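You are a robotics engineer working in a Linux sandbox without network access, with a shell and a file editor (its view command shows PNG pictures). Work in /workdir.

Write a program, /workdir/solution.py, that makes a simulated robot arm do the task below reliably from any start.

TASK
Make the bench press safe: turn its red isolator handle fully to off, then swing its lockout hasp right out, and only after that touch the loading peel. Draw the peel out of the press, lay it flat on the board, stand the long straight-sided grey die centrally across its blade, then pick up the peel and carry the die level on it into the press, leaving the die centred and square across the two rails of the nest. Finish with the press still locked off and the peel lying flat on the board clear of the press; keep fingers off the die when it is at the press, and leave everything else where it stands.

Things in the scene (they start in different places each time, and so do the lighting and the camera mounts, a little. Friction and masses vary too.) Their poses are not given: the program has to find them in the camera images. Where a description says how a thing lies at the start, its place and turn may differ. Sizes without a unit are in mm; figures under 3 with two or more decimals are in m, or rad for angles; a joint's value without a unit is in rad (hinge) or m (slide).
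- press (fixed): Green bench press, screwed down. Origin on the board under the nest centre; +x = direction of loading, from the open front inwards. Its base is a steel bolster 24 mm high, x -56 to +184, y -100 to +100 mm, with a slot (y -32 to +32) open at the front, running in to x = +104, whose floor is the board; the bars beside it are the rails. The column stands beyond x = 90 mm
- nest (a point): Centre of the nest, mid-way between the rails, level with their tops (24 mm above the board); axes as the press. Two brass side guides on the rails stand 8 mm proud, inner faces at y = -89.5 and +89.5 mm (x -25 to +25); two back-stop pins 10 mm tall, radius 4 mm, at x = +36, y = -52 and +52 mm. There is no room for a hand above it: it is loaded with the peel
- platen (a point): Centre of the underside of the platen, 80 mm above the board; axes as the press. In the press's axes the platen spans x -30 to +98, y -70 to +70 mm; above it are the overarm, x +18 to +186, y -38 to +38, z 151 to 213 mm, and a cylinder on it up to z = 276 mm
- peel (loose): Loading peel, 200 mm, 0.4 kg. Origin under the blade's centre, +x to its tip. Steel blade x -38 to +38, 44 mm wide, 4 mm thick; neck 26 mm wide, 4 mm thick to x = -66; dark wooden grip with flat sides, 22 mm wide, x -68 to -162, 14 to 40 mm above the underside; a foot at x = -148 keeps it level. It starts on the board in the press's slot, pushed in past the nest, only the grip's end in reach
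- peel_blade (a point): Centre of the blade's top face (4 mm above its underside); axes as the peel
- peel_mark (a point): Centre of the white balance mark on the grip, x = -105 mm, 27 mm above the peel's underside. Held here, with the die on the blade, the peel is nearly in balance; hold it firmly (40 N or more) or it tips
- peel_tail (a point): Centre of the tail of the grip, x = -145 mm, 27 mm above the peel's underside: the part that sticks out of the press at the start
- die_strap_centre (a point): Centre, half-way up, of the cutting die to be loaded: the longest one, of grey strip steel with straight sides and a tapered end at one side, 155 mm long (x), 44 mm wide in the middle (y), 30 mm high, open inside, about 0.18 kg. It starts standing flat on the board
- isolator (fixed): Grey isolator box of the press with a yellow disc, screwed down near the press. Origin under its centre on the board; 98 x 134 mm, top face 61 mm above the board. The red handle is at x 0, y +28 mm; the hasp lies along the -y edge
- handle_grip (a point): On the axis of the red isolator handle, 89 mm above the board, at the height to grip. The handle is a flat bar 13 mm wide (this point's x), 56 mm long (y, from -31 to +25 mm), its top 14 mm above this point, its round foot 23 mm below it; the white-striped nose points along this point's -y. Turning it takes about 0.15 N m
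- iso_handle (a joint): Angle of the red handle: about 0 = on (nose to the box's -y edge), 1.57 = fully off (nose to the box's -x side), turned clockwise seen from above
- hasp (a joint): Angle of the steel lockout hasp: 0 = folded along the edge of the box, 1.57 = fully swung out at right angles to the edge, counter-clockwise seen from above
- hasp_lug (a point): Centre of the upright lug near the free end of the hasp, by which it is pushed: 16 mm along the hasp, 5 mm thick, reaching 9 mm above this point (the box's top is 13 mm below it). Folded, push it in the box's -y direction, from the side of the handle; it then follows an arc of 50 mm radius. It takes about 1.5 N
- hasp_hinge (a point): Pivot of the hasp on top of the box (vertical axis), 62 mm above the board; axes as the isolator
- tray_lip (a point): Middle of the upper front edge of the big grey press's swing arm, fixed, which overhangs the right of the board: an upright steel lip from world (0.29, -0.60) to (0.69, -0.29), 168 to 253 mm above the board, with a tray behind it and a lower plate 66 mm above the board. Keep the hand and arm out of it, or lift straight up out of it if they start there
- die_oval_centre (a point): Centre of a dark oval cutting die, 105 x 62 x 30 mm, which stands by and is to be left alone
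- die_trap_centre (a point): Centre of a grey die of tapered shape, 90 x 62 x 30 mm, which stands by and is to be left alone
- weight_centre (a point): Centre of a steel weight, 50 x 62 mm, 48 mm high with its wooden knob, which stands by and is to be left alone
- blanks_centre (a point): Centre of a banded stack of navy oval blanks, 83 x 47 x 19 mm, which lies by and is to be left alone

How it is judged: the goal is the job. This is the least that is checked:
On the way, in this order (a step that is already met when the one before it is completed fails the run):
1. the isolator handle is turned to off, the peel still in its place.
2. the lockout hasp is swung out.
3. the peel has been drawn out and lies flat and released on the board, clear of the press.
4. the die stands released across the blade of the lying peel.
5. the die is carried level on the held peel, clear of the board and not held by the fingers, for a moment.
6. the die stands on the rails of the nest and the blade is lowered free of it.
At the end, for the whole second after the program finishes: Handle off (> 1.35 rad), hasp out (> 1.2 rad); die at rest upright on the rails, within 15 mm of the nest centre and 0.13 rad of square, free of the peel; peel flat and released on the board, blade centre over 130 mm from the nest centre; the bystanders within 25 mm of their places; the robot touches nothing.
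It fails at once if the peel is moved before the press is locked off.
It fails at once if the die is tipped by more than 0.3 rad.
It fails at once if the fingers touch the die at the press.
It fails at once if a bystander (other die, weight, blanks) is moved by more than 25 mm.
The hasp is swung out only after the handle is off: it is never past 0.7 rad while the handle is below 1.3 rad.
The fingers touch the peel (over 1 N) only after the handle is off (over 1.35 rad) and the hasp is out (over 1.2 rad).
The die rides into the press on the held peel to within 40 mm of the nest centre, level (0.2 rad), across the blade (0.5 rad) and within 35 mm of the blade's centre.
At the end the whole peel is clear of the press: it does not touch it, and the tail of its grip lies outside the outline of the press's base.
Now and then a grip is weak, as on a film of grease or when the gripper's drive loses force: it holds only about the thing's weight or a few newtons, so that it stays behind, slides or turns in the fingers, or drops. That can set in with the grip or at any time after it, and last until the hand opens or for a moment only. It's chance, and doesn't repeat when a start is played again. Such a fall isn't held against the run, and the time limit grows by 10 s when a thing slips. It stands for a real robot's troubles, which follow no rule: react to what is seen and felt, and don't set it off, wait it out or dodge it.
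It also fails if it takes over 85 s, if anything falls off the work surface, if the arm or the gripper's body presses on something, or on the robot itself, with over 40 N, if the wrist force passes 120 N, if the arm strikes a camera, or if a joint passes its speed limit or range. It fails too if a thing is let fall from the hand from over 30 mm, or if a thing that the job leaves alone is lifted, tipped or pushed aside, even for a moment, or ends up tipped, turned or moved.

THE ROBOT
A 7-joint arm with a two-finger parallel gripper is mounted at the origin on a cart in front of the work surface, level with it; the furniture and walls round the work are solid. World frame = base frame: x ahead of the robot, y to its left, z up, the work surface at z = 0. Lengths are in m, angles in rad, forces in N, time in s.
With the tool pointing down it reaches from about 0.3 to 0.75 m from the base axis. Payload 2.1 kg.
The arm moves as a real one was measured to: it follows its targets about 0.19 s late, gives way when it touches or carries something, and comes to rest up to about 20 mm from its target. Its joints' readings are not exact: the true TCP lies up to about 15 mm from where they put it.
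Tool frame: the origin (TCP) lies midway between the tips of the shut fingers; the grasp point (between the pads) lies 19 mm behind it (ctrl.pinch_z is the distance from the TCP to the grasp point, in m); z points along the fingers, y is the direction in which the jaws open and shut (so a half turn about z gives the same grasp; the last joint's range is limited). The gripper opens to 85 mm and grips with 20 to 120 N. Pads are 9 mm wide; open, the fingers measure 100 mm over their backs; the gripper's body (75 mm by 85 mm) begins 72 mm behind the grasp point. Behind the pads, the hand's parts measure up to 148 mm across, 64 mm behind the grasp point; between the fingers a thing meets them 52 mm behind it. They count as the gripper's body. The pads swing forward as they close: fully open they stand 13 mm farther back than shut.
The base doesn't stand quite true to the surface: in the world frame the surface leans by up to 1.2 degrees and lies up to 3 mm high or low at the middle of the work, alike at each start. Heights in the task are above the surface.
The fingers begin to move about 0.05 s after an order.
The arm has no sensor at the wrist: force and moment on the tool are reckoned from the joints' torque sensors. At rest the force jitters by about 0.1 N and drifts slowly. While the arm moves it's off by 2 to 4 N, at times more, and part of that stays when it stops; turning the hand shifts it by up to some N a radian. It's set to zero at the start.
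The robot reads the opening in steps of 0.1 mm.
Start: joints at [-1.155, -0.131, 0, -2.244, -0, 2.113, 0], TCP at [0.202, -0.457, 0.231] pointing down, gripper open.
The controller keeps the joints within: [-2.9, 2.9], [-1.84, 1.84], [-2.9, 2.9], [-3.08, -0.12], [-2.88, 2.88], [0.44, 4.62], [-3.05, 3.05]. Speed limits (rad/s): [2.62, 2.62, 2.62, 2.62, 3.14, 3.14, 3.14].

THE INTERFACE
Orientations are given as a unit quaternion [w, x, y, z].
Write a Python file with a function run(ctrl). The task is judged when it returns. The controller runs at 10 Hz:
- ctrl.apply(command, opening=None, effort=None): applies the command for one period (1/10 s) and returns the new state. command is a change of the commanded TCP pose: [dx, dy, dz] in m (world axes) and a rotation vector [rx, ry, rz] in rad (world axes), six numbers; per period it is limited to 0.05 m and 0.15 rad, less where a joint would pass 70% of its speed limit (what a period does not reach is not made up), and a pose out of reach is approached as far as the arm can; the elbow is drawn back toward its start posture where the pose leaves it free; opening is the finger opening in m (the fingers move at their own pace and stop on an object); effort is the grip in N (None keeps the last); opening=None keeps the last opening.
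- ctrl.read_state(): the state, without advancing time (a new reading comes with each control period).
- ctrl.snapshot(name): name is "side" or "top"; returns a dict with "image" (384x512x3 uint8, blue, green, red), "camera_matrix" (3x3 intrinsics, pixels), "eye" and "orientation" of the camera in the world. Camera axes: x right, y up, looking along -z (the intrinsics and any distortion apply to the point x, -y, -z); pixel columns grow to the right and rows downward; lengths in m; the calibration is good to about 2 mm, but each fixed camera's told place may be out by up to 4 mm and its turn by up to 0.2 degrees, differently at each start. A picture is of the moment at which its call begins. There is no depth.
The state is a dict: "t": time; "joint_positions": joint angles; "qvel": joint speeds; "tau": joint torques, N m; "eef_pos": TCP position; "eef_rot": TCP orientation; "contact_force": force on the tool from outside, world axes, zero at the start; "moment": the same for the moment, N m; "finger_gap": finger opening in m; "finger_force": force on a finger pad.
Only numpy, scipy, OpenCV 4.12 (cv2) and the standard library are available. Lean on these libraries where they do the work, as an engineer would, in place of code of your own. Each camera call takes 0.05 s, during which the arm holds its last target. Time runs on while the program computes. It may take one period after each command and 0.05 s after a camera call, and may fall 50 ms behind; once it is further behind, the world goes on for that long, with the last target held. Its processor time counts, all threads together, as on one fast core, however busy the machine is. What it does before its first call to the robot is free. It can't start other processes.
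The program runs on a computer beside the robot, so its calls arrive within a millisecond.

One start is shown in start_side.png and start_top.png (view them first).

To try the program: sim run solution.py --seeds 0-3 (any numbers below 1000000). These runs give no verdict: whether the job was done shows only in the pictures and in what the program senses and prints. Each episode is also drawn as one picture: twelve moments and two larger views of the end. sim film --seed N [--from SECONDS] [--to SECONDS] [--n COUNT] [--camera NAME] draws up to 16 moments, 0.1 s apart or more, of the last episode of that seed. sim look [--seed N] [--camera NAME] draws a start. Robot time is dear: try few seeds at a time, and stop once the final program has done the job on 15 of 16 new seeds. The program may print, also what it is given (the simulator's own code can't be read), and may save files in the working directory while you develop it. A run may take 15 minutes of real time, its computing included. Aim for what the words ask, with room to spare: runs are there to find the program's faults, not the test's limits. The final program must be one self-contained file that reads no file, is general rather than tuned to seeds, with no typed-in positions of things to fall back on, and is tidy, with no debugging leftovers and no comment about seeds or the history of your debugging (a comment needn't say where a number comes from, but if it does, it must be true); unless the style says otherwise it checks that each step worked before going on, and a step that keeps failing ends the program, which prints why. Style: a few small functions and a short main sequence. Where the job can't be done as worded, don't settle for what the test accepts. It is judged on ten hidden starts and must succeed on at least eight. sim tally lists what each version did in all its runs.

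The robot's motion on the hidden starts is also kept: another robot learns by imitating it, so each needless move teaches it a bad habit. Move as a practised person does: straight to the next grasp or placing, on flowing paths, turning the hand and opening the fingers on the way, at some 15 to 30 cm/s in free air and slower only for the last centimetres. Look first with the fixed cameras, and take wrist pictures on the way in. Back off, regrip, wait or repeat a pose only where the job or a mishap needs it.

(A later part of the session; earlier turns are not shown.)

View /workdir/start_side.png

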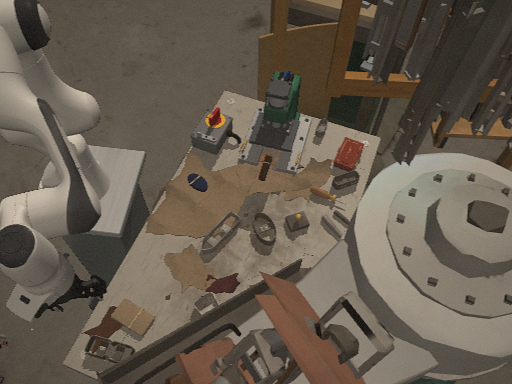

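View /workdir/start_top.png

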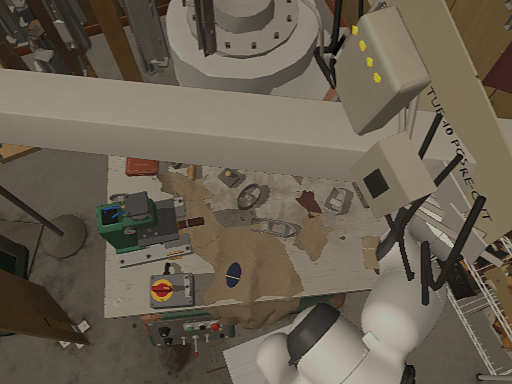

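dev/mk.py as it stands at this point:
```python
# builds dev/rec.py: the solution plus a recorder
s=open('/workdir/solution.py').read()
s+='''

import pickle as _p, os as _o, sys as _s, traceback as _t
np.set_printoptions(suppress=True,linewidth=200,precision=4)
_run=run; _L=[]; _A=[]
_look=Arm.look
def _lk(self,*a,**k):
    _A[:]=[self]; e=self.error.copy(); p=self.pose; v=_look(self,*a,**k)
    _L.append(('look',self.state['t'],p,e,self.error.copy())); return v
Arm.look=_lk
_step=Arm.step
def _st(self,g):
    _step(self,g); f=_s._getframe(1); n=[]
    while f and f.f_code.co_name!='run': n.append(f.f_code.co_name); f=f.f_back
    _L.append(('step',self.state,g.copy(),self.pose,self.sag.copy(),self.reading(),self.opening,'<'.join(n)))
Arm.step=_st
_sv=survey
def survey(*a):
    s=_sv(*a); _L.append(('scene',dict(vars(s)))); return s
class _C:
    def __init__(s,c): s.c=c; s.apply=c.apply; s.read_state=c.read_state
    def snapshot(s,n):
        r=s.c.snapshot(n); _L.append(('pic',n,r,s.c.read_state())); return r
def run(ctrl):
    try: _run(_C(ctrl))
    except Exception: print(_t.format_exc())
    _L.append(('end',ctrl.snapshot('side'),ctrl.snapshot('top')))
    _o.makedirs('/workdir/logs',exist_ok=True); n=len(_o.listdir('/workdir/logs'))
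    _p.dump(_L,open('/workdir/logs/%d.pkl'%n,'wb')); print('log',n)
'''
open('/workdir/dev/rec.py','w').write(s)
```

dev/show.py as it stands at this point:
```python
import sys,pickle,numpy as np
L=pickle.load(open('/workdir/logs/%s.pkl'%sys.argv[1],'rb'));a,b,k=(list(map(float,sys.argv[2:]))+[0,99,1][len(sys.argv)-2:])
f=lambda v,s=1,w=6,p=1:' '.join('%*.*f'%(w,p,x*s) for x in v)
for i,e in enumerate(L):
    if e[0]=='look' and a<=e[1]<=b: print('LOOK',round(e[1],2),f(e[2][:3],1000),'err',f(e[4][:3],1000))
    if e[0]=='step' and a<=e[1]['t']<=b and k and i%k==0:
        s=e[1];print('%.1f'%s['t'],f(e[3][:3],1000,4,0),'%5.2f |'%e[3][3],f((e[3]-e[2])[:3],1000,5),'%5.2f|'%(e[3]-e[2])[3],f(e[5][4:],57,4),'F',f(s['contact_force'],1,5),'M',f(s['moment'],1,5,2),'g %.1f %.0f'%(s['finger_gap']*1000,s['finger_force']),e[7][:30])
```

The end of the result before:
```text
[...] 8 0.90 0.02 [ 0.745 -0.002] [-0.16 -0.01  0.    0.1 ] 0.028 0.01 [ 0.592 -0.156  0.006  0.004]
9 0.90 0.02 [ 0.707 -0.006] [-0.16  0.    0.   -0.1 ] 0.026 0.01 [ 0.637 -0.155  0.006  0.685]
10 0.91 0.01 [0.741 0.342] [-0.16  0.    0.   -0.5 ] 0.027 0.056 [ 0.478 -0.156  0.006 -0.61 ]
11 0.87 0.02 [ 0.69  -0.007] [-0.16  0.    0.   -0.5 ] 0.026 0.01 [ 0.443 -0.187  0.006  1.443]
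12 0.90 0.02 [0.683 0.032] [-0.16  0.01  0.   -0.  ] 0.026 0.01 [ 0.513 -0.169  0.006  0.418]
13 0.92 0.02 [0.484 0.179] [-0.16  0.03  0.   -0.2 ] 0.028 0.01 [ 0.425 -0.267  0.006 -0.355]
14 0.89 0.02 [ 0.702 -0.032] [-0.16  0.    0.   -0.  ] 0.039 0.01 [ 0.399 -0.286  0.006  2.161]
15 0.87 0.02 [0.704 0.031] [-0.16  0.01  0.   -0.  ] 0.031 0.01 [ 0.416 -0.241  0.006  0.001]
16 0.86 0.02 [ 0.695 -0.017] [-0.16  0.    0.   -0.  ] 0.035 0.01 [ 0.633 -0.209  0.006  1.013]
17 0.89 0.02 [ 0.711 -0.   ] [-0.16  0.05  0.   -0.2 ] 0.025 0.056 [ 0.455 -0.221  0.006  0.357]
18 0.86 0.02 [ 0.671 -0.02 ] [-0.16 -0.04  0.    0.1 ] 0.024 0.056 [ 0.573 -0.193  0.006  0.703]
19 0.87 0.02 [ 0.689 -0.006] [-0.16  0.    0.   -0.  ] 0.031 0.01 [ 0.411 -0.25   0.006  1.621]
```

```bash
cd /workdir; python3 dev/mk.py; sim run dev/rec.py --seeds 0; python3 dev/show.py 0 0 99 2
```

```text
seed 0: ran (37.69 s, 0.84 s of it while the program computed)
  peaks (forces smoothed over 0.04 s; joint_speed as a share of its limit): {'wrist_N': 11.83, 'joint_speed': 0.48}
  printed:
    turn_handle 10.9417 [-0.0077  0.0058 -0.0065  0.    ] 1.6048170885445896 0.08999999999999989
    swing_hasp 17.5917 [-0.0075  0.0051 -0.0065  0.    ] 1.5699999999999992 1.3899999999999992
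    peel 0.5163512 [0.5354 0.0538 0.     1.1556]
    draw_peel 24.0417 [-0.0096  0.0073 -0.0065  0.    ] 1.5699999999999992 1.3899999999999992
    peel 0.7464975 [0.5313 0.0596 0.     1.1681]
    peel 0.7484324 [0.5321 0.0598 0.     1.1606] die 0.43110663 [-0.0065  0.0051  0.004  -1.5939]
    stand_die 31.7917 [-0.0096  0.0051 -0.0065  0.    ] 1.5699999999999992 1.3899999999999992
    load_die 36.2917 [-0.0088  0.0073 -0.0065  0.    ] 1.5699999999999992 1.3899999999999992
    log 0
seed 0 drawn, picture: /workdir/pics/film_22_0.png
1 run
1.1  198 -453  225 -1.15 | -13.6 -52.1   5.6 -0.16|  0.2 -0.6 F  -0.8  -0.8  -0.3 M -0.13  0.11 -0.02 g 64.5 0 move<turn_handle
1.3  207 -437  219 -1.10 | -19.3 -88.5   5.3 -0.26|  0.9 -0.1 F  -2.1  -3.0  -0.0 M -0.47  0.29 -0.05 g 34.5 0 move<turn_handle
1.5  223 -391  213 -0.95 | -17.8 -96.4   5.8 -0.28|  1.5  0.9 F  -2.7  -2.1  -1.1 M -0.41  0.48  0.00 g 32.0 0 move<turn_handle
1.7  237 -333  212 -0.79 | -17.7 -91.3  10.7 -0.27|  0.9  1.6 F  -0.8  -0.7  -0.8 M -0.18  0.16 -0.00 g 32.0 0 move<turn_handle
1.9  248 -275  209 -0.63 | -21.6 -86.3  13.7 -0.27|  0.3  1.4 F  -3.7  -0.5  -0.2 M -0.11  0.67  0.11 g 32.0 0 move<turn_handle
2.1  258 -221  202 -0.47 | -26.0 -84.9  13.2 -0.27| -0.1  0.9 F  -5.0  -1.1  -1.2 M -0.26  0.87  0.16 g 32.0 0 move<turn_handle
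2.3  270 -169  195 -0.31 | -28.2 -85.3  11.9 -0.27| -0.4  0.5 F  -5.5  -2.2  -1.9 M -0.46  1.00  0.20 g 32.0 0 move<turn_handle
2.5  283 -116  188 -0.15 | -29.1 -86.2  11.6 -0.27| -0.6  0.2 F  -7.6  -2.7  -0.6 M -0.45  1.25  0.30 g 32.0 0 move<turn_handle
2.7  298  -65  183  0.01 | -29.0 -88.0  12.0 -0.27| -0.8 -0.2 F  -7.9  -3.3  -0.8 M -0.56  1.43  0.37 g 32.0 0 move<turn_handle
2.9  311  -15  178  0.16 | -30.3 -91.1  13.4 -0.27| -1.2 -1.0 F  -6.7  -4.3   1.0 M -0.70  1.26  0.31 g 32.0 0 move<turn_handle
3.1  322   33  170  0.32 | -33.1 -95.4  11.9 -0.27| -1.5 -1.6 F  -9.5  -7.6  -0.7 M -1.29  1.70  0.46 g 32.0 0 move<turn_handle
3.3  338   84  165  0.48 | -31.9 -97.2  13.0 -0.27| -1.2 -1.7 F  -9.5  -7.2  -0.7 M -1.17  1.68  0.51 g 32.0 0 move<turn_handle
3.5  354  141  160  0.64 | -29.7 -93.5  13.9 -0.28|  0.1 -1.3 F  -8.9  -7.7  -1.2 M -1.30  1.59  0.57 g 32.0 0 move<turn_handle
3.7  371  195  153  0.80 | -27.9 -92.9  13.4 -0.27|  0.3 -0.7 F -10.0  -8.0  -0.5 M -1.33  1.75  0.66 g 32.0 0 move<turn_handle
LOOK 3.84  378.5  220.7  149.8 err   -6.9    0.6    0.0
4.0  381  256  144  0.97 | -17.3 -31.0   3.8 -0.10|  0.4  0.2 F  -9.2  -7.8   1.3 M -1.43  1.67  0.72 g 32.0 0 move<turn_handle
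4.2  392  282  137  1.05 |  -7.0  -5.3  -3.0 -0.03|  0.6  0.8 F  -8.7  -9.0  -0.8 M -1.57  1.48  0.73 g 32.0 0 move<turn_handle
LOOK 4.19  391.5  282.2  137.0 err   -6.6    0.0    0.0
4.4  401  289  134  1.07 |   2.2   1.8  12.3 -0.00|  0.7  1.0 F  -8.8  -9.4  -1.0 M -1.64  1.48  0.75 g 32.0 0 move<touch_down<turn_handle
4.6  403  288  130  1.07 |   4.2   0.1  27.6  0.00|  0.4  0.9 F  -9.3  -9.5   0.7 M -1.58  1.63  0.75 g 32.0 0 move<touch_down<turn_handle
4.8  403  289  119  1.09 |   5.0   1.6  34.6  0.02|  0.4  0.6 F  -7.4  -9.1   1.7 M -1.51  1.35  0.66 g 32.0 0 move<touch_down<turn_handle
5.0  401  288   98  1.09 |   2.9   0.9  14.3  0.02|  0.2  0.5 F  -6.5  -9.3   1.9 M -1.47  1.18  0.62 g 32.0 0 move<touch_down<turn_handle
5.2  400  288   84  1.09 |   1.1   0.4   2.7  0.01|  0.1  0.6 F  -7.4  -8.9   0.5 M -1.45  1.32  0.63 g 32.0 0 move<touch_down<turn_handle
5.4  400  288   80  1.08 |   1.1   0.9   5.4  0.01|  0.1  0.5 F  -7.7  -9.4   1.1 M -1.56  1.34  0.65 g 32.0 0 move<touch_down<turn_handle
5.6  400  288   79  1.08 |   1.5   1.0   9.9  0.01|  0.1  0.3 F  -8.1  -8.9   0.6 M -1.49  1.41  0.64 g 32.0 0 move<touch_down<turn_handle
5.8  400  288   74  1.08 |   1.3   0.6  10.5  0.01|  0.1  0.2 F  -6.9  -8.2   0.8 M -1.35  1.27  0.58 g 32.0 0 move<touch_down<turn_handle
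6.0  399  294   65  1.08 |   0.2   6.4  -6.6  0.01| -0.1  0.1 F -10.3 -10.8  10.2 M -2.15  2.13  0.59 g 32.0 5 move<turn_handle
6.2  399  294   66  1.08 |   0.3   6.4  -6.5  0.01| -0.1  0.0 F -10.7  -8.8   4.6 M -1.56  2.25  0.57 g 32.0 2 move<turn_handle
6.4  399  294   66  1.08 |   0.7   6.0  -6.3  0.01| -0.2 -0.1 F  -8.1  -7.2   1.0 M -1.16  1.47  0.58 g 32.0 1 move<turn_handle
6.6  402  289   66  1.07 |   3.8   1.4  -6.4 -0.00| -0.3 -0.1 F  -8.8  -7.1   0.1 M -1.16  1.55  0.59 g 32.0 0 move<turn_handle
6.8  405  286   66  1.06 |   6.0  -1.5  -6.0 -0.01| -0.4 -0.2 F  -9.5  -7.0  -1.9 M -1.22  1.59  0.60 g 32.0 0 move<turn_handle
7.0  404  287   68  1.07 |   5.6  -0.7  -4.2 -0.01| -0.4 -0.4 F  -8.7  -8.5  -1.8 M -1.50  1.47  0.64 g 32.0 0 move<turn_handle
7.2  402  288   70  1.07 |   3.7   0.6  -2.4 -0.01| -0.3 -0.5 F  -6.4  -7.9  -2.3 M -1.42  1.07  0.54 g 32.0 0 move<turn_handle
7.4  398  290   71  1.07 |  -0.8   2.9  -1.2 -0.00|  0.0 -0.2 F   1.1 -20.4   2.8 M -6.03 -2.08  0.84 g 11.5 42 grip<turn_handle
7.6  398  290   71  1.07 |  -0.5   2.5  -1.0 -0.00| -0.0 -0.3 F  -5.2  -7.2  -2.1 M -1.21  0.66  0.55 g 10.3 84 grip<turn_handle
7.8  398  290   71  1.07 |  -0.4   2.5  -1.0  0.26|  0.0 -0.3 F  -5.4  -6.7  -2.1 M -1.06  0.67  0.61 g 10.3 84 move<turn_handle
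8.0  398  290   71  0.98 |  -0.8   2.8  -0.9  0.42|  0.1 -0.2 F  -7.6  -5.8  -0.7 M -0.90  1.25  0.65 g 10.3 85 move<turn_handle
8.2  397  291   71  0.77 |  -1.8   3.6  -0.9  0.47| -0.0 -0.3 F -10.3  -6.5  -0.1 M -0.86  1.91  0.75 g 10.3 85 move<turn_handle
8.4  396  292   71  0.51 |  -2.7   4.8  -0.9  0.48| -0.1 -0.3 F  -9.6  -3.6  -0.5 M -0.06  1.85  0.62 g 10.3 85 move<turn_handle
8.6  395  294   71  0.26 |  -3.4   6.2  -0.9  0.48| -0.1 -0.4 F  -7.4   0.4  -2.5 M  1.13  1.30  0.52 g 10.3 84 move<turn_handle
8.8  395  295   71 -0.00 |  -3.5   7.7  -0.9  0.48| -0.1 -0.5 F  -5.4   3.2  -7.0 M  1.85  0.83  0.44 g 10.3 84 move<turn_handle
9.0  395  297   71 -0.25 |  -3.4   9.2  -0.9  0.24|  0.0 -0.7 F  -4.5   4.0  -8.3 M  2.10  0.64  0.34 g 10.3 84 move<turn_handle
9.2  395  298   71 -0.40 |  -3.1  10.0  -0.9  0.09|  0.0 -0.8 F  -3.6   5.4  -7.0 M  2.49  0.43  0.31 g 10.3 84 move<turn_handle
9.4  395  298   71 -0.44 |  -3.0  10.2  -0.9  0.05|  0.0 -0.9 F  -3.0   5.8  -7.5 M  2.50  0.38  0.55 g 10.3 85 move<turn_handle
9.6  395  298   71 -0.44 |  -3.1  10.2  -0.9  0.05|  0.0 -0.9 F  -2.5   5.2  -7.7 M  2.41  0.32  0.56 g 10.3 85 move<turn_handle
9.8  395  298   71 -0.44 |  -3.1  10.2  -0.9  0.05|  0.0 -0.9 F  -2.6   5.0  -7.4 M  2.38  0.33  0.57 g 10.3 85 move<turn_handle
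10.0  395  298   71 -0.44 |  -3.0  10.1  -0.9  0.05|  0.0 -0.9 F  -2.9   5.0  -7.2 M  2.38  0.38  0.56 g 10.3 85 move<turn_handle
10.2  397  294   71 -0.46 |  -1.3   6.0  -1.4  0.03| -0.1 -0.8 F  -5.3   0.5  -0.5 M  0.12  0.94  0.19 g 31.2 0 release<turn_handle
10.4  400  288   71 -0.47 |   1.7   0.8 -34.1  0.02| -0.2 -0.7 F  -5.5   1.5  -1.2 M  0.28  0.98  0.22 g 36.0 0 move<rise<turn_handle
10.6  398  287   81 -0.47 |  -0.0  -0.4 -41.1  0.02| -0.4 -0.6 F  -3.9  -1.6  -2.7 M -0.22  0.74  0.08 g 36.0 0 move<rise<turn_handle
10.8  399  287  105 -0.47 |   0.2  -0.1 -17.2  0.02| -0.3 -0.7 F  -5.0   0.4  -1.0 M  0.12  0.91  0.19 g 36.0 0 move<rise<turn_handle
11.0  398  287  121 -0.47 |   9.1  11.8   1.0  0.04| -0.2 -1.0 F  -4.8  -0.7  -2.1 M -0.15  0.90  0.13 g 30.1 0 move<swing_hasp
11.2  397  285  122 -0.48 |  26.2  32.6   5.2  0.07| -0.3 -0.8 F  -5.4   0.4  -1.7 M  0.02  1.02  0.19 g 0.8 0 move<swing_hasp
11.4  387  270  116 -0.51 |  25.5  29.7   0.8  0.06| -0.9  0.1 F  -3.7   1.0  -1.1 M  0.26  0.67  0.15 g 0.0 0 move<swing_hasp
11.6  370  249  113 -0.54 |   8.5   8.9  -1.8  0.03| -1.3  0.8 F  -4.5   0.8  -0.2 M  0.29  0.73  0.15 g 0.0 0 move<swing_hasp
LOOK 11.74  363.7  241.6  114.4 err   -9.0    5.3   -6.5
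11.9  357  237  117 -0.56 |  -5.0  -3.3  11.1  0.01| -0.9  0.6 F  -2.0   0.2  -1.7 M  0.13  0.39  0.08 g 0.0 0 move<descend<swing_hasp
12.1  356  237  116 -0.56 |  -5.9  -3.1  28.4  0.00| -0.4  0.1 F  -2.7   0.3  -0.3 M  0.08  0.50  0.09 g 0.0 0 move<descend<swing_hasp
12.3  356  237  108 -0.57 |  -5.8  -2.7  37.9 -0.00|  0.1 -0.4 F  -5.1   1.0   1.3 M  0.27  0.81  0.19 g 0.0 0 move<descend<swing_hasp
12.5  357  237   89 -0.57 |  -5.2  -2.6  19.3 -0.00|  0.2 -0.4 F  -2.5   0.3   1.5 M  0.14  0.38  0.08 g 0.0 0 move<descend<swing_hasp
12.7  357  237   73 -0.58 |  -4.4  -2.7   2.6 -0.01| -0.0 -0.0 F  -4.5   0.4   0.4 M  0.18  0.73  0.15 g 0.0 0 move<descend<swing_hasp
12.9  357  237   67 -0.58 |  -4.4  -2.9  -3.3 -0.01| -0.1  0.1 F  -3.5  -0.0   0.9 M  0.11  0.55  0.10 g 0.0 0 move<descend<swing_hasp
13.1  359  238   68 -0.58 |  -2.5  -1.6  -1.8 -0.01| -0.0 -0.1 F  -4.0  -0.1   0.1 M  0.03  0.68  0.12 g 0.0 0 move<descend<swing_hasp
13.3  361  239   69 -0.57 |   6.5   9.1  -0.5 -0.24|  0.1 -0.3 F  -5.5  -1.9  -1.2 M -0.32  0.97  0.10 g 0.0 0 move<swing_hasp
13.5  361  239   69 -0.47 |  11.4  19.9  -0.6 -0.38|  0.1 -0.2 F  -7.2   0.3  -0.6 M  0.05  1.22  0.26 g 0.0 0 move<swing_hasp
13.7  359  231   67 -0.26 |  11.4  24.3  -3.4 -0.41| -0.1  0.2 F  -4.7   1.1   0.4 M  0.22  0.82  0.21 g 0.0 0 move<swing_hasp
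13.9  356  220   66 -0.03 |   7.1  24.7  -3.7 -0.41| -0.0  0.3 F  -5.9   2.8  -1.9 M  0.74  0.85  0.29 g -0.0 1 move<swing_hasp
14.1  354  206   68  0.21 |   1.8  22.8  -2.2 -0.41|  0.3  0.2 F  -7.5   0.1  -1.7 M  0.29  1.10  0.41 g -0.0 1 move<swing_hasp
14.3  353  194   70  0.45 |  -5.3  20.5   0.3 -0.41|  0.7  0.2 F  -7.5  -0.9  -1.9 M  0.04  1.20  0.45 g -0.0 1 move<swing_hasp
14.5  355  182   72  0.69 | -12.3  17.4   1.6 -0.41|  1.1  0.2 F  -8.2  -2.8  -0.5 M -0.25  1.39  0.51 g -0.0 1 move<swing_hasp
14.7  359  171   72  0.93 | -12.9  10.4   1.8 -0.30|  1.2  0.2 F  -9.0  -4.6  -1.2 M -0.62  1.53  0.58 g -0.0 1 move<swing_hasp
14.9  362  164   72  1.12 |  -9.7   2.7   1.7 -0.10|  1.2  0.2 F  -7.8  -6.8  -0.2 M -1.01  1.37  0.60 g -0.0 1 move<swing_hasp
15.1  363  162   72  1.21 |  -8.9   0.8   1.7 -0.02|  1.2  0.2 F  -9.2  -7.8   0.7 M -1.30  1.66  0.67 g -0.0 0 move<swing_hasp
15.3  363  162   72  1.22 |  -8.8   0.6   1.7  0.00|  1.2  0.2 F  -9.1  -8.4   0.4 M -1.42  1.68  0.69 g -0.0 1 move<swing_hasp
15.5  364  161   72  1.23 |  -8.6   0.3   1.7  0.01|  1.2  0.2 F  -9.4  -8.2  -0.6 M -1.29  1.68  0.73 g -0.0 0 move<swing_hasp
15.7  364  161   72  1.23 |  -8.5   0.1   1.8  0.01|  1.1  0.2 F  -8.3  -8.0  -1.2 M -1.31  1.45  0.66 g -0.0 0 move<swing_hasp
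15.9  364  161   72  1.23 |  -8.3  -0.2   1.9  0.01|  1.1  0.1 F  -8.7  -7.5  -1.2 M -1.19  1.56  0.66 g -0.0 0 move<swing_hasp
16.1  364  161   72  1.23 |  -8.1  -0.5 -24.7  0.01|  1.0  0.1 F  -8.8  -6.9  -1.4 M -1.10  1.55  0.63 g -0.0 0 move<rise<swing_hasp
16.3  365  160   75  1.23 |  -7.7  -0.8 -34.8  0.01|  0.9  0.2 F  -9.4  -8.8  -3.2 M -1.51  1.67  0.70 g -0.0 1 move<rise<swing_hasp
16.5  368  162   92  1.23 |  -4.6   0.6 -18.1  0.01|  1.2  0.2 F  -6.8  -9.4  -3.2 M -1.73  1.04  0.65 g 0.0 0 move<rise<swing_hasp
16.7  372  162  107  1.23 | -51.9  12.3  -1.5 -0.04|  1.6 -0.4 F  -9.6  -9.3  -2.1 M -1.75  1.48  0.75 g 20.9 0 move<swing_hasp
16.9  387  157  114  1.25 | -88.3  18.7   6.9 -0.07|  1.6 -1.0 F  -8.5 -10.5  -0.8 M -1.85  1.43  0.70 g 46.0 0 move<swing_hasp
17.1  428  146  119  1.29 | -98.7  18.9  13.2 -0.08|  1.1 -1.4 F  -8.9  -9.5   0.1 M -1.66  1.52  0.68 g 46.0 0 move<swing_hasp
17.3  484  129  117  1.34 | -94.4  13.4  12.0 -0.08| -0.1 -1.2 F  -8.2  -9.9  -0.8 M -1.69  1.40  0.65 g 46.0 0 move<swing_hasp
17.5  538  117  109  1.39 | -40.6   1.2   3.8 -0.04| -0.8 -0.5 F  -6.7 -11.5  -1.3 M -2.00  1.21  0.69 g 46.0 0 move<swing_hasp
LOOK 17.59  559.3  112.4  103.9 err   -7.5    5.1   -6.5
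17.7  581  110   98  1.42 |   1.8  -5.8   2.5 -0.00| -1.1  0.3 F  -8.8 -10.0   0.4 M -1.65  1.62  0.69 g 46.0 0 move<descend<pick_up<draw_peel
17.9  586  113   92  1.42 |   7.5  -2.2  16.9  0.00| -1.0  0.6 F  -5.6 -11.6   0.7 M -1.96  1.00  0.72 g 46.0 0 move<descend<pick_up<draw_peel
18.1  583  118   87  1.43 |   4.4   1.9  31.1  0.01| -0.7  1.2 F  -5.0 -10.9   1.2 M -1.81  0.88  0.69 g 46.0 0 move<descend<pick_up<draw_peel
18.3  581  117   72  1.42 |   1.8   1.8  35.5  0.00| -0.4  1.3 F  -6.2 -12.3   0.8 M -2.07  1.07  0.79 g 46.0 0 move<descend<pick_up<draw_peel
18.5  579  116   50  1.42 |   0.2   0.2  33.0  0.00| -0.3  1.0 F  -5.7  -9.8   1.9 M -1.63  1.05  0.65 g 46.0 0 move<descend<pick_up<draw_peel
18.7  578  115   29  1.42 |  -0.6  -0.2  21.7  0.00| -0.2  0.7 F  -7.3 -10.8   0.5 M -1.82  1.24  0.71 g 46.0 0 move<descend<pick_up<draw_peel
18.9  578  116   13  1.42 |  -0.7   0.1   5.6  0.00| -0.1  0.4 F  -5.2 -11.5   0.2 M -1.93  0.94  0.71 g 46.0 0 move<descend<pick_up<draw_peel
19.1  579  116    6  1.42 |  -0.2   0.4  -1.1  0.00|  0.0  0.3 F  -5.9 -10.7   0.5 M -1.79  1.05  0.68 g 40.0 0 grip<pick_up<draw_peel
19.3  580  116    7  1.42 |   1.4   0.4  -0.5 -0.00|  0.2  0.1 F  -7.9 -10.8   0.8 M -1.92  1.22  0.71 g 19.3 89 grip<pick_up<draw_peel
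19.5  580  116    6  1.42 |   1.3   0.4 -10.6 -0.00|  0.3  0.1 F  -7.5 -11.0   1.9 M -1.99  1.30  0.75 g 19.3 89 move<carry<withdraw<draw_peel
19.7  580  116    7  1.42 |   7.3  35.8 -10.5  0.00|  0.4  0.1 F  -7.2  -8.8  -0.6 M -1.52  1.20  0.67 g 19.3 89 move<carry<withdraw<draw_peel
19.9  580  106    7  1.42 |  13.3  61.3 -10.4  0.00|  0.5  0.2 F  -6.5  -7.0  -2.8 M -1.36  1.09  0.61 g 19.3 88 move<carry<withdraw<draw_peel
20.1  575   72    7  1.41 |  14.2  63.4 -10.1  0.00|  0.5  0.6 F  -5.7  -7.8  -5.0 M -1.50  0.88  0.55 g 19.3 88 move<carry<withdraw<draw_peel
20.3  567   29    9  1.41 |  12.3  55.7  -8.4 -0.00|  0.4  0.7 F  -6.6 -10.8  -4.8 M -2.06  1.09  0.71 g 19.3 88 move<carry<withdraw<draw_peel
20.5  559   -7   12  1.40 |   7.2  37.2  -4.9 -0.00|  0.4  0.5 F  -5.6  -9.1  -5.0 M -1.79  0.89  0.59 g 19.3 88 move<carry<withdraw<draw_peel
20.7  552  -34   15  1.40 |  32.6  28.9  -1.8  0.09|  0.3  0.3 F  -6.0  -9.6  -3.4 M -1.82  1.04  0.63 g 19.3 88 move<carry<withdraw<draw_peel
20.9  539  -51   15  1.37 |  51.9  29.7  -1.6  0.16|  0.2  0.2 F  -4.5  -8.9  -5.2 M -1.74  0.75  0.56 g 19.3 88 move<carry<withdraw<draw_peel
21.1  513  -67   14  1.30 |  26.3  14.0  -2.7  0.10|  0.1  0.3 F  -5.0  -8.9  -4.6 M -1.78  0.84  0.57 g 19.3 88 move<carry<withdraw<draw_peel
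21.3  489  -78   16  1.24 |   2.7   3.1  -1.0  0.04|  0.2  0.3 F  -6.2  -9.6  -3.9 M -1.84  1.09  0.59 g 19.3 88 move<carry<withdraw<draw_peel
21.5  482  -79   19  1.22 |  -5.1   2.0   6.8  0.01|  0.3  0.1 F  -6.1  -8.7  -6.4 M -1.78  0.94  0.58 g 19.3 88 move<touch_down<put_down<withd
21.7  482  -79   19  1.21 |  -4.8   2.3  12.5  0.01|  0.3 -0.2 F  -5.8  -8.9  -6.7 M -1.82  0.93  0.57 g 19.3 88 move<touch_down<put_down<withd
21.9  481  -77   18  1.21 |  -5.6   3.7  16.4  0.00|  0.3 -0.3 F  -6.1  -9.4  -4.0 M -1.85  1.12  0.61 g 19.3 88 move<touch_down<put_down<withd
22.1  480  -77   15  1.21 |  -6.9   4.2  16.1  0.00|  0.3 -0.4 F  -6.4  -9.7  -3.8 M -1.90  1.19  0.65 g 19.3 88 move<touch_down<put_down<withd
22.3  479  -77   11  1.21 |  -7.5   4.1  11.7  0.00|  0.3 -0.4 F  -6.7  -9.2  -3.6 M -1.79  1.26  0.63 g 19.3 88 move<touch_down<put_down<withd
22.5  479  -77    8  1.21 |  -7.7   4.3   9.0  0.00|  0.4 -0.4 F  -6.4  -9.2  -3.3 M -1.75  1.26  0.62 g 19.3 88 move<touch_down<put_down<withd
22.7  479  -76    8  1.21 |  -7.6   4.6   8.8  0.00|  0.5 -0.4 F  -6.5  -9.8  -3.8 M -1.89  1.19  0.65 g 19.3 88 move<touch_down<put_down<withd
22.9  479  -76    8  1.21 |  -7.5   4.8   8.7  0.00|  0.5 -0.4 F  -6.5  -9.3  -3.5 M -1.80  1.24  0.62 g 19.3 88 move<touch_down<put_down<withd
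23.1  479  -76    8  1.20 |  -7.4   5.1   8.7  0.00|  0.6 -0.4 F  -6.5 -10.2  -3.6 M -2.00  1.23  0.67 g 19.3 88 move<touch_down<put_down<withd
23.3  480  -76    8  1.20 |   0.1   0.0   0.0 -0.00|  0.6 -0.5 F  -6.9 -10.0   0.0 M -1.70  1.24  0.68 g 25.4 0 release<put_down<withdraw<draw
23.5  482  -73   13  1.20 |   2.8   2.4 -13.6 -0.00|  0.6 -1.1 F  -7.0 -10.3  -1.5 M -1.88  1.20  0.67 g 42.0 0 move<rise<put_down<withdraw<dr
23.7  485  -72   22  1.20 |   5.2   3.7 -43.3  0.00|  0.4 -1.8 F  -7.3  -9.6  -3.7 M -1.79  1.20  0.63 g 42.0 0 move<rise<put_down<withdraw<dr
23.9  485  -72   42  1.20 |   5.1   3.8 -23.4  0.00|  0.5 -1.8 F  -6.9  -8.2  -2.8 M -1.51  1.21  0.57 g 42.0 0 move<rise<put_down<withdraw<dr
LOOK 24.04  484.4  -71.8   55.3 err   -9.6    7.3   -6.5
24.2  482  -69   72  1.20 |  -4.0  21.2   6.7  0.13|  0.6 -2.2 F  -7.1 -10.4  -0.9 M -1.89  1.21  0.65 g 47.9 0 move<stand_die
24.4  481  -74   76  1.15 | -18.8  46.4  11.4  0.33|  0.6 -2.3 F  -7.9  -7.9  -0.6 M -1.45  1.41  0.59 g 68.0 0 move<stand_die
24.6  483  -93   75  0.99 | -30.4  57.2  10.3  0.42|  0.4 -1.8 F  -8.8  -5.3   0.0 M -1.00  1.55  0.56 g 68.0 0 move<stand_die
24.8  496 -127   73  0.75 | -31.2  53.0   8.4  0.43| -0.1 -1.4 F  -9.8  -5.4   0.3 M -0.85  1.70  0.56 g 68.0 0 move<stand_die
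25.0  512 -161   70  0.50 | -29.1  47.9   4.8  0.43| -0.8 -0.8 F  -7.7  -4.6  -0.6 M -0.70  1.32  0.43 g 68.0 0 move<stand_die
25.2  527 -192   67  0.25 | -27.3  47.1   1.7  0.43| -1.2 -0.2 F  -8.5  -2.1  -1.2 M -0.35  1.50  0.42 g 68.0 0 move<stand_die
25.4  542 -218   65  0.01 | -12.4  20.3   0.2  0.20| -1.0  0.0 F  -6.2  -2.1  -0.0 M -0.25  1.10  0.29 g 68.0 0 move<stand_die
LOOK 25.49  548.2 -229.1   64.5 err   -8.8    7.0   -6.5
25.6  555 -239   63 -0.15 |   0.4  -0.2   7.9  0.03| -0.8  0.2 F  -7.2  -0.3   0.2 M  0.03  1.26  0.34 g 68.0 0 move<descend<pick_up<stand_die
25.8  557 -241   59 -0.18 |   2.3  -2.7  23.7  0.00| -0.8  0.4 F  -7.1  -0.9   1.2 M -0.07  1.20  0.31 g 68.0 0 move<descend<pick_up<stand_die
26.0  554 -238   49 -0.18 |  -0.5   0.9  33.3 -0.00| -0.1  1.1 F  -5.8  -0.8   3.1 M  0.08  0.94  0.24 g 68.0 0 move<descend<pick_up<stand_die
26.2  554 -237   31 -0.19 |  -0.5   1.3  25.5 -0.00|  0.1  1.2 F  -7.2  -1.4   1.4 M -0.16  1.17  0.32 g 68.0 0 move<descend<pick_up<stand_die
26.4  555 -239   12 -0.19 |   0.4   0.1   6.1 -0.00|  0.1  0.9 F  -6.6  -2.0   1.5 M -0.20  1.11  0.28 g 68.0 0 move<descend<pick_up<stand_die
26.6  556 -239    3 -0.19 |   1.5  -0.2  -3.0 -0.01|  0.2  0.6 F  -7.3  -2.1  -0.5 M -0.33  1.23  0.31 g 62.1 0 grip<pick_up<stand_die
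26.8  558 -239    5 -0.19 |   3.7  -0.4  -1.4 -0.01|  0.3  0.1 F  -7.0  -2.6  -1.1 M -0.42  1.16  0.30 g 41.8 62 grip<pick_up<stand_die
27.0  558 -238    4 -0.19 |   3.2   0.5 -30.3 -0.01|  0.6  0.1 F  -7.0  -1.6   1.5 M -0.30  1.34  0.30 g 41.8 63 move<carry<stand_die
27.2  559 -239    7 -0.19 |   4.7   0.2 -55.4 -0.01|  0.6 -0.2 F  -6.3  -0.5  -3.9 M -0.16  1.08  0.27 g 41.8 62 move<carry<stand_die
27.4  563 -240   29 -0.19 |   8.8  -0.9 -33.3 -0.00|  0.3 -0.9 F  -6.5  -1.7  -3.6 M -0.35  1.13  0.29 g 41.8 62 move<carry<stand_die
27.6  563 -240   59 -0.18 |  10.4 -27.5  -3.3  0.02|  0.2 -1.1 F  -6.6  -1.3  -3.7 M -0.37  1.22  0.28 g 41.8 62 move<carry<stand_die
27.8  560 -232   67 -0.19 |  11.1 -72.9   4.7  0.05|  0.3 -0.8 F  -6.1  -2.3  -1.1 M -0.31  1.03  0.25 g 41.8 62 move<carry<stand_die
28.0  553 -197   60 -0.22 |   7.5 -90.9  -2.3  0.07|  0.9  0.6 F  -5.3  -3.8  -1.0 M -0.50  0.89  0.22 g 41.8 62 move<carry<stand_die
28.2  551 -137   57 -0.26 |   8.8 -84.9  -4.7  0.07|  0.7  1.2 F  -6.0  -1.6  -3.8 M -0.34  0.98  0.24 g 41.8 62 move<carry<stand_die
28.4  547  -79   60 -0.30 |   8.2 -79.2  -1.9  0.08|  0.3  1.0 F  -5.8  -1.2  -3.9 M -0.28  0.94  0.21 g 41.8 62 move<carry<stand_die
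28.6  540  -29   63 -0.34 |   4.4 -82.8   1.0  0.07| -0.0  0.7 F  -4.3  -1.6  -2.0 M -0.27  0.65  0.14 g 41.8 62 move<carry<stand_die
28.8  534   17   64 -0.38 |  -1.9 -36.4   1.7  0.03| -0.2  0.5 F  -6.0  -0.4  -2.9 M -0.10  0.97  0.20 g 41.8 62 move<carry<stand_die
29.0  530   48   63 -0.41 |  -5.1  -5.4   1.4  0.01| -0.3  0.3 F  -5.4  -1.1  -3.6 M -0.32  0.93  0.13 g 41.8 62 move<carry<stand_die
LOOK 29.04  530.3   48.3   63.4 err   -9.9    6.6   -6.5
29.3  530   51   63 -0.42 |  -4.2  -4.6  18.8 -0.01| -0.3  0.1 F  -5.4  -1.8  -2.6 M -0.29  0.96  0.18 g 41.8 62 move<touch_down<put_down<stand
29.5  529   51   60 -0.42 |  -2.8  -7.9  33.6 -0.01| -0.3 -0.2 F  -5.2  -0.9  -0.9 M -0.14  0.87  0.16 g 41.8 62 move<touch_down<put_down<stand
29.7  528   51   47 -0.42 |  -3.1  -8.7  28.8 -0.02| -0.2 -0.3 F  -3.4  -0.8  -1.1 M -0.05  0.55  0.11 g 41.8 62 move<touch_down<put_down<stand
29.9  527   53   27 -0.41 |  -4.4  -6.1   9.0 -0.01| -0.1 -0.1 F  -6.4   0.8  -1.6 M  0.21  1.08  0.27 g 41.8 62 move<touch_down<put_down<stand
30.1  526   57   16 -0.41 |  -5.6  -2.8   0.4 -0.01| -0.1  0.1 F  -4.7  -1.8  -0.9 M -0.20  0.76  0.13 g 41.8 62 move<touch_down<put_down<stand
30.3  526   58   15 -0.41 |  -5.0  -1.4   5.3 -0.00| -0.0  0.0 F  -5.0  -0.9  -0.8 M -0.09  0.81  0.19 g 41.8 62 move<touch_down<put_down<stand
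30.5  527   59   14 -0.41 |  -4.4  -1.1   9.8 -0.00| -0.0 -0.1 F  -4.2  -0.7  -0.6 M -0.07  0.67  0.15 g 41.8 62 move<touch_down<put_down<stand
30.7  527   59   10 -0.40 |  -4.5  -0.7   7.8 -0.00|  0.0 -0.1 F  -5.1  -0.4   0.1 M  0.06  0.81  0.20 g 41.8 62 move<touch_down<put_down<stand
30.9  527   59    7 -0.40 |   0.8  -0.1   0.0 -0.00|  0.0 -0.2 F  -5.7  -0.9   2.6 M  0.00  0.90  0.19 g 47.8 0 release<put_down<stand_die
31.1  528   59    7 -0.40 |   0.9  -0.3 -14.6 -0.00| -0.0 -0.2 F  -5.6  -0.9   1.7 M -0.00  0.92  0.21 g 64.0 0 move<rise<put_down<stand_die
31.3  528   59    8 -0.40 |   1.7  -0.3 -42.3 -0.00| -0.1 -0.3 F  -5.4  -1.0  -1.1 M -0.16  0.92  0.18 g 64.0 0 move<rise<put_down<stand_die
31.5  533   59   22 -0.40 |   6.1  -0.2 -43.0  0.00| -0.1 -1.1 F  -5.9  -0.9  -2.3 M -0.19  1.06  0.19 g 64.0 0 move<rise<put_down<stand_die
31.7  535   59   47 -0.40 |   8.2  -0.5 -17.5  0.00| -0.2 -1.4 F  -4.5   0.8  -2.8 M  0.03  0.85  0.19 g 64.0 0 move<rise<put_down<stand_die
LOOK 31.79  534.9   58.4   57.2 err   -9.6    5.1   -6.5
31.9  535   57   63 -0.40 |  11.6   5.9  -1.6 -0.13| -0.3 -1.6 F  -4.0  -0.6  -2.0 M -0.15  0.78  0.14 g 58.0 0 move<load_die
32.1  534   56   63 -0.36 |  16.1  21.1  -1.9 -0.35| -0.3 -1.3 F  -5.3  -0.6  -0.5 M -0.09  0.94  0.17 g 46.0 0 move<load_die
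32.3  529   48   61 -0.19 |  17.8  29.2  -4.2 -0.44| -0.4 -0.7 F  -6.1   1.4  -0.5 M  0.28  1.09  0.29 g 46.0 0 move<load_die
32.5  522   27   60  0.06 |  16.9  24.1  -4.8 -0.45| -0.4 -0.3 F  -6.3  -1.8   0.1 M -0.29  1.11  0.30 g 46.0 0 move<load_die
32.7  514    7   62  0.32 |  14.7  19.9  -2.6 -0.45| -0.3 -0.1 F  -7.7  -1.8  -0.1 M -0.30  1.37  0.39 g 46.0 0 move<load_die
32.9  505   -7   64  0.59 |  12.2  21.8  -0.5 -0.44| -0.2  0.1 F  -7.8  -4.7  -0.4 M -0.79  1.35  0.47 g 46.0 0 move<load_die
33.1  497  -20   65  0.85 |   7.2  16.9   0.3 -0.31|  0.0  0.3 F  -6.0  -5.6  -1.7 M -1.04  1.05  0.46 g 46.0 0 move<load_die
33.3  491  -32   66  1.05 |   0.9   4.6   0.6 -0.11|  0.2  0.5 F  -6.5  -7.6  -0.6 M -1.27  1.10  0.54 g 46.0 0 move<load_die
LOOK 33.34  491.1  -31.9   65.6 err   -8.8    7.3   -6.5
33.6  488  -34   65  1.16 |  -1.9   2.4  19.7 -0.01|  0.2  0.6 F  -6.4  -8.2  -1.2 M -1.49  1.06  0.62 g 46.0 0 move<descend<pick_up<load_die
33.8  485  -34   62  1.16 |  -5.6   2.7  35.6  0.00|  0.2  0.8 F  -6.0  -9.1   1.2 M -1.51  1.09  0.63 g 46.0 0 move<descend<pick_up<load_die
34.0  483  -33   49  1.16 |  -7.0   3.1  42.3  0.00|  0.3  0.4 F  -7.1 -10.3   0.1 M -1.74  1.21  0.69 g 46.0 0 move<descend<pick_up<load_die
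34.2  484  -33   27  1.16 |  -6.7   3.7  19.9  0.00|  0.4  0.2 F  -7.5  -9.9   0.3 M -1.66  1.34  0.70 g 46.0 0 move<descend<pick_up<load_die
34.4  483  -33    9  1.16 |  -7.2   3.9   1.6  0.00|  0.5  0.3 F  -6.5  -9.8  -0.4 M -1.68  1.10  0.66 g 46.0 0 move<descend<pick_up<load_die
34.6  484  -34    4  1.16 |  -6.1   2.5  -2.7 -0.00|  0.5  0.3 F  -7.8  -8.5   1.0 M -1.44  1.38  0.65 g 46.0 0 move<descend<pick_up<load_die
34.8  488  -36    7  1.16 |  -1.7   1.0  -0.2 -0.00|  0.5 -0.2 F  -8.0  -9.3  -0.3 M -1.64  1.39  0.68 g 46.0 0 move<descend<pick_up<load_die
35.0  490  -36    8  1.16 |   0.2   0.3   1.0 -0.00|  0.4 -0.3 F  -7.8  -8.8  -1.7 M -1.57  1.32  0.64 g 40.0 0 grip<pick_up<load_die
35.2  492  -36    9  1.16 |   1.3   0.3   1.7 -0.00|  0.3 -0.5 F  -9.6  -8.7   3.8 M -1.55  1.61  0.70 g 18.8 99 grip<pick_up<load_die
35.4  491  -36    8  1.16 |   1.1   0.3   1.3 -0.00|  0.3 -0.4 F  -7.9  -9.5  -2.0 M -1.69  1.28  0.68 g 24.9 0 release<pick_up<load_die
35.6  491  -36    8  1.16 |   0.8   0.5 -13.8 -0.00|  0.3 -0.4 F  -8.2 -10.3  -1.4 M -1.82  1.39  0.71 g 46.0 0 move<rise<pick_up<load_die
35.8  493  -36    9  1.16 |   3.0   0.3 -41.4 -0.00|  0.3 -0.6 F -10.1  -9.9  -1.3 M -1.76  1.74  0.76 g 46.0 0 move<rise<pick_up<load_die
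36.0  497  -37   21  1.16 |   7.0  -0.5 -44.4 -0.00|  0.2 -0.7 F  -7.4  -9.2  -1.4 M -1.62  1.28  0.66 g 46.0 0 move<rise<pick_up<load_die
36.2  500  -38   45  1.16 |   9.8  -1.2 -19.7 -0.00|  0.1 -0.9 F  -6.8  -9.4  -1.9 M -1.71  1.11  0.61 g 46.0 0 move<rise<pick_up<load_die
```

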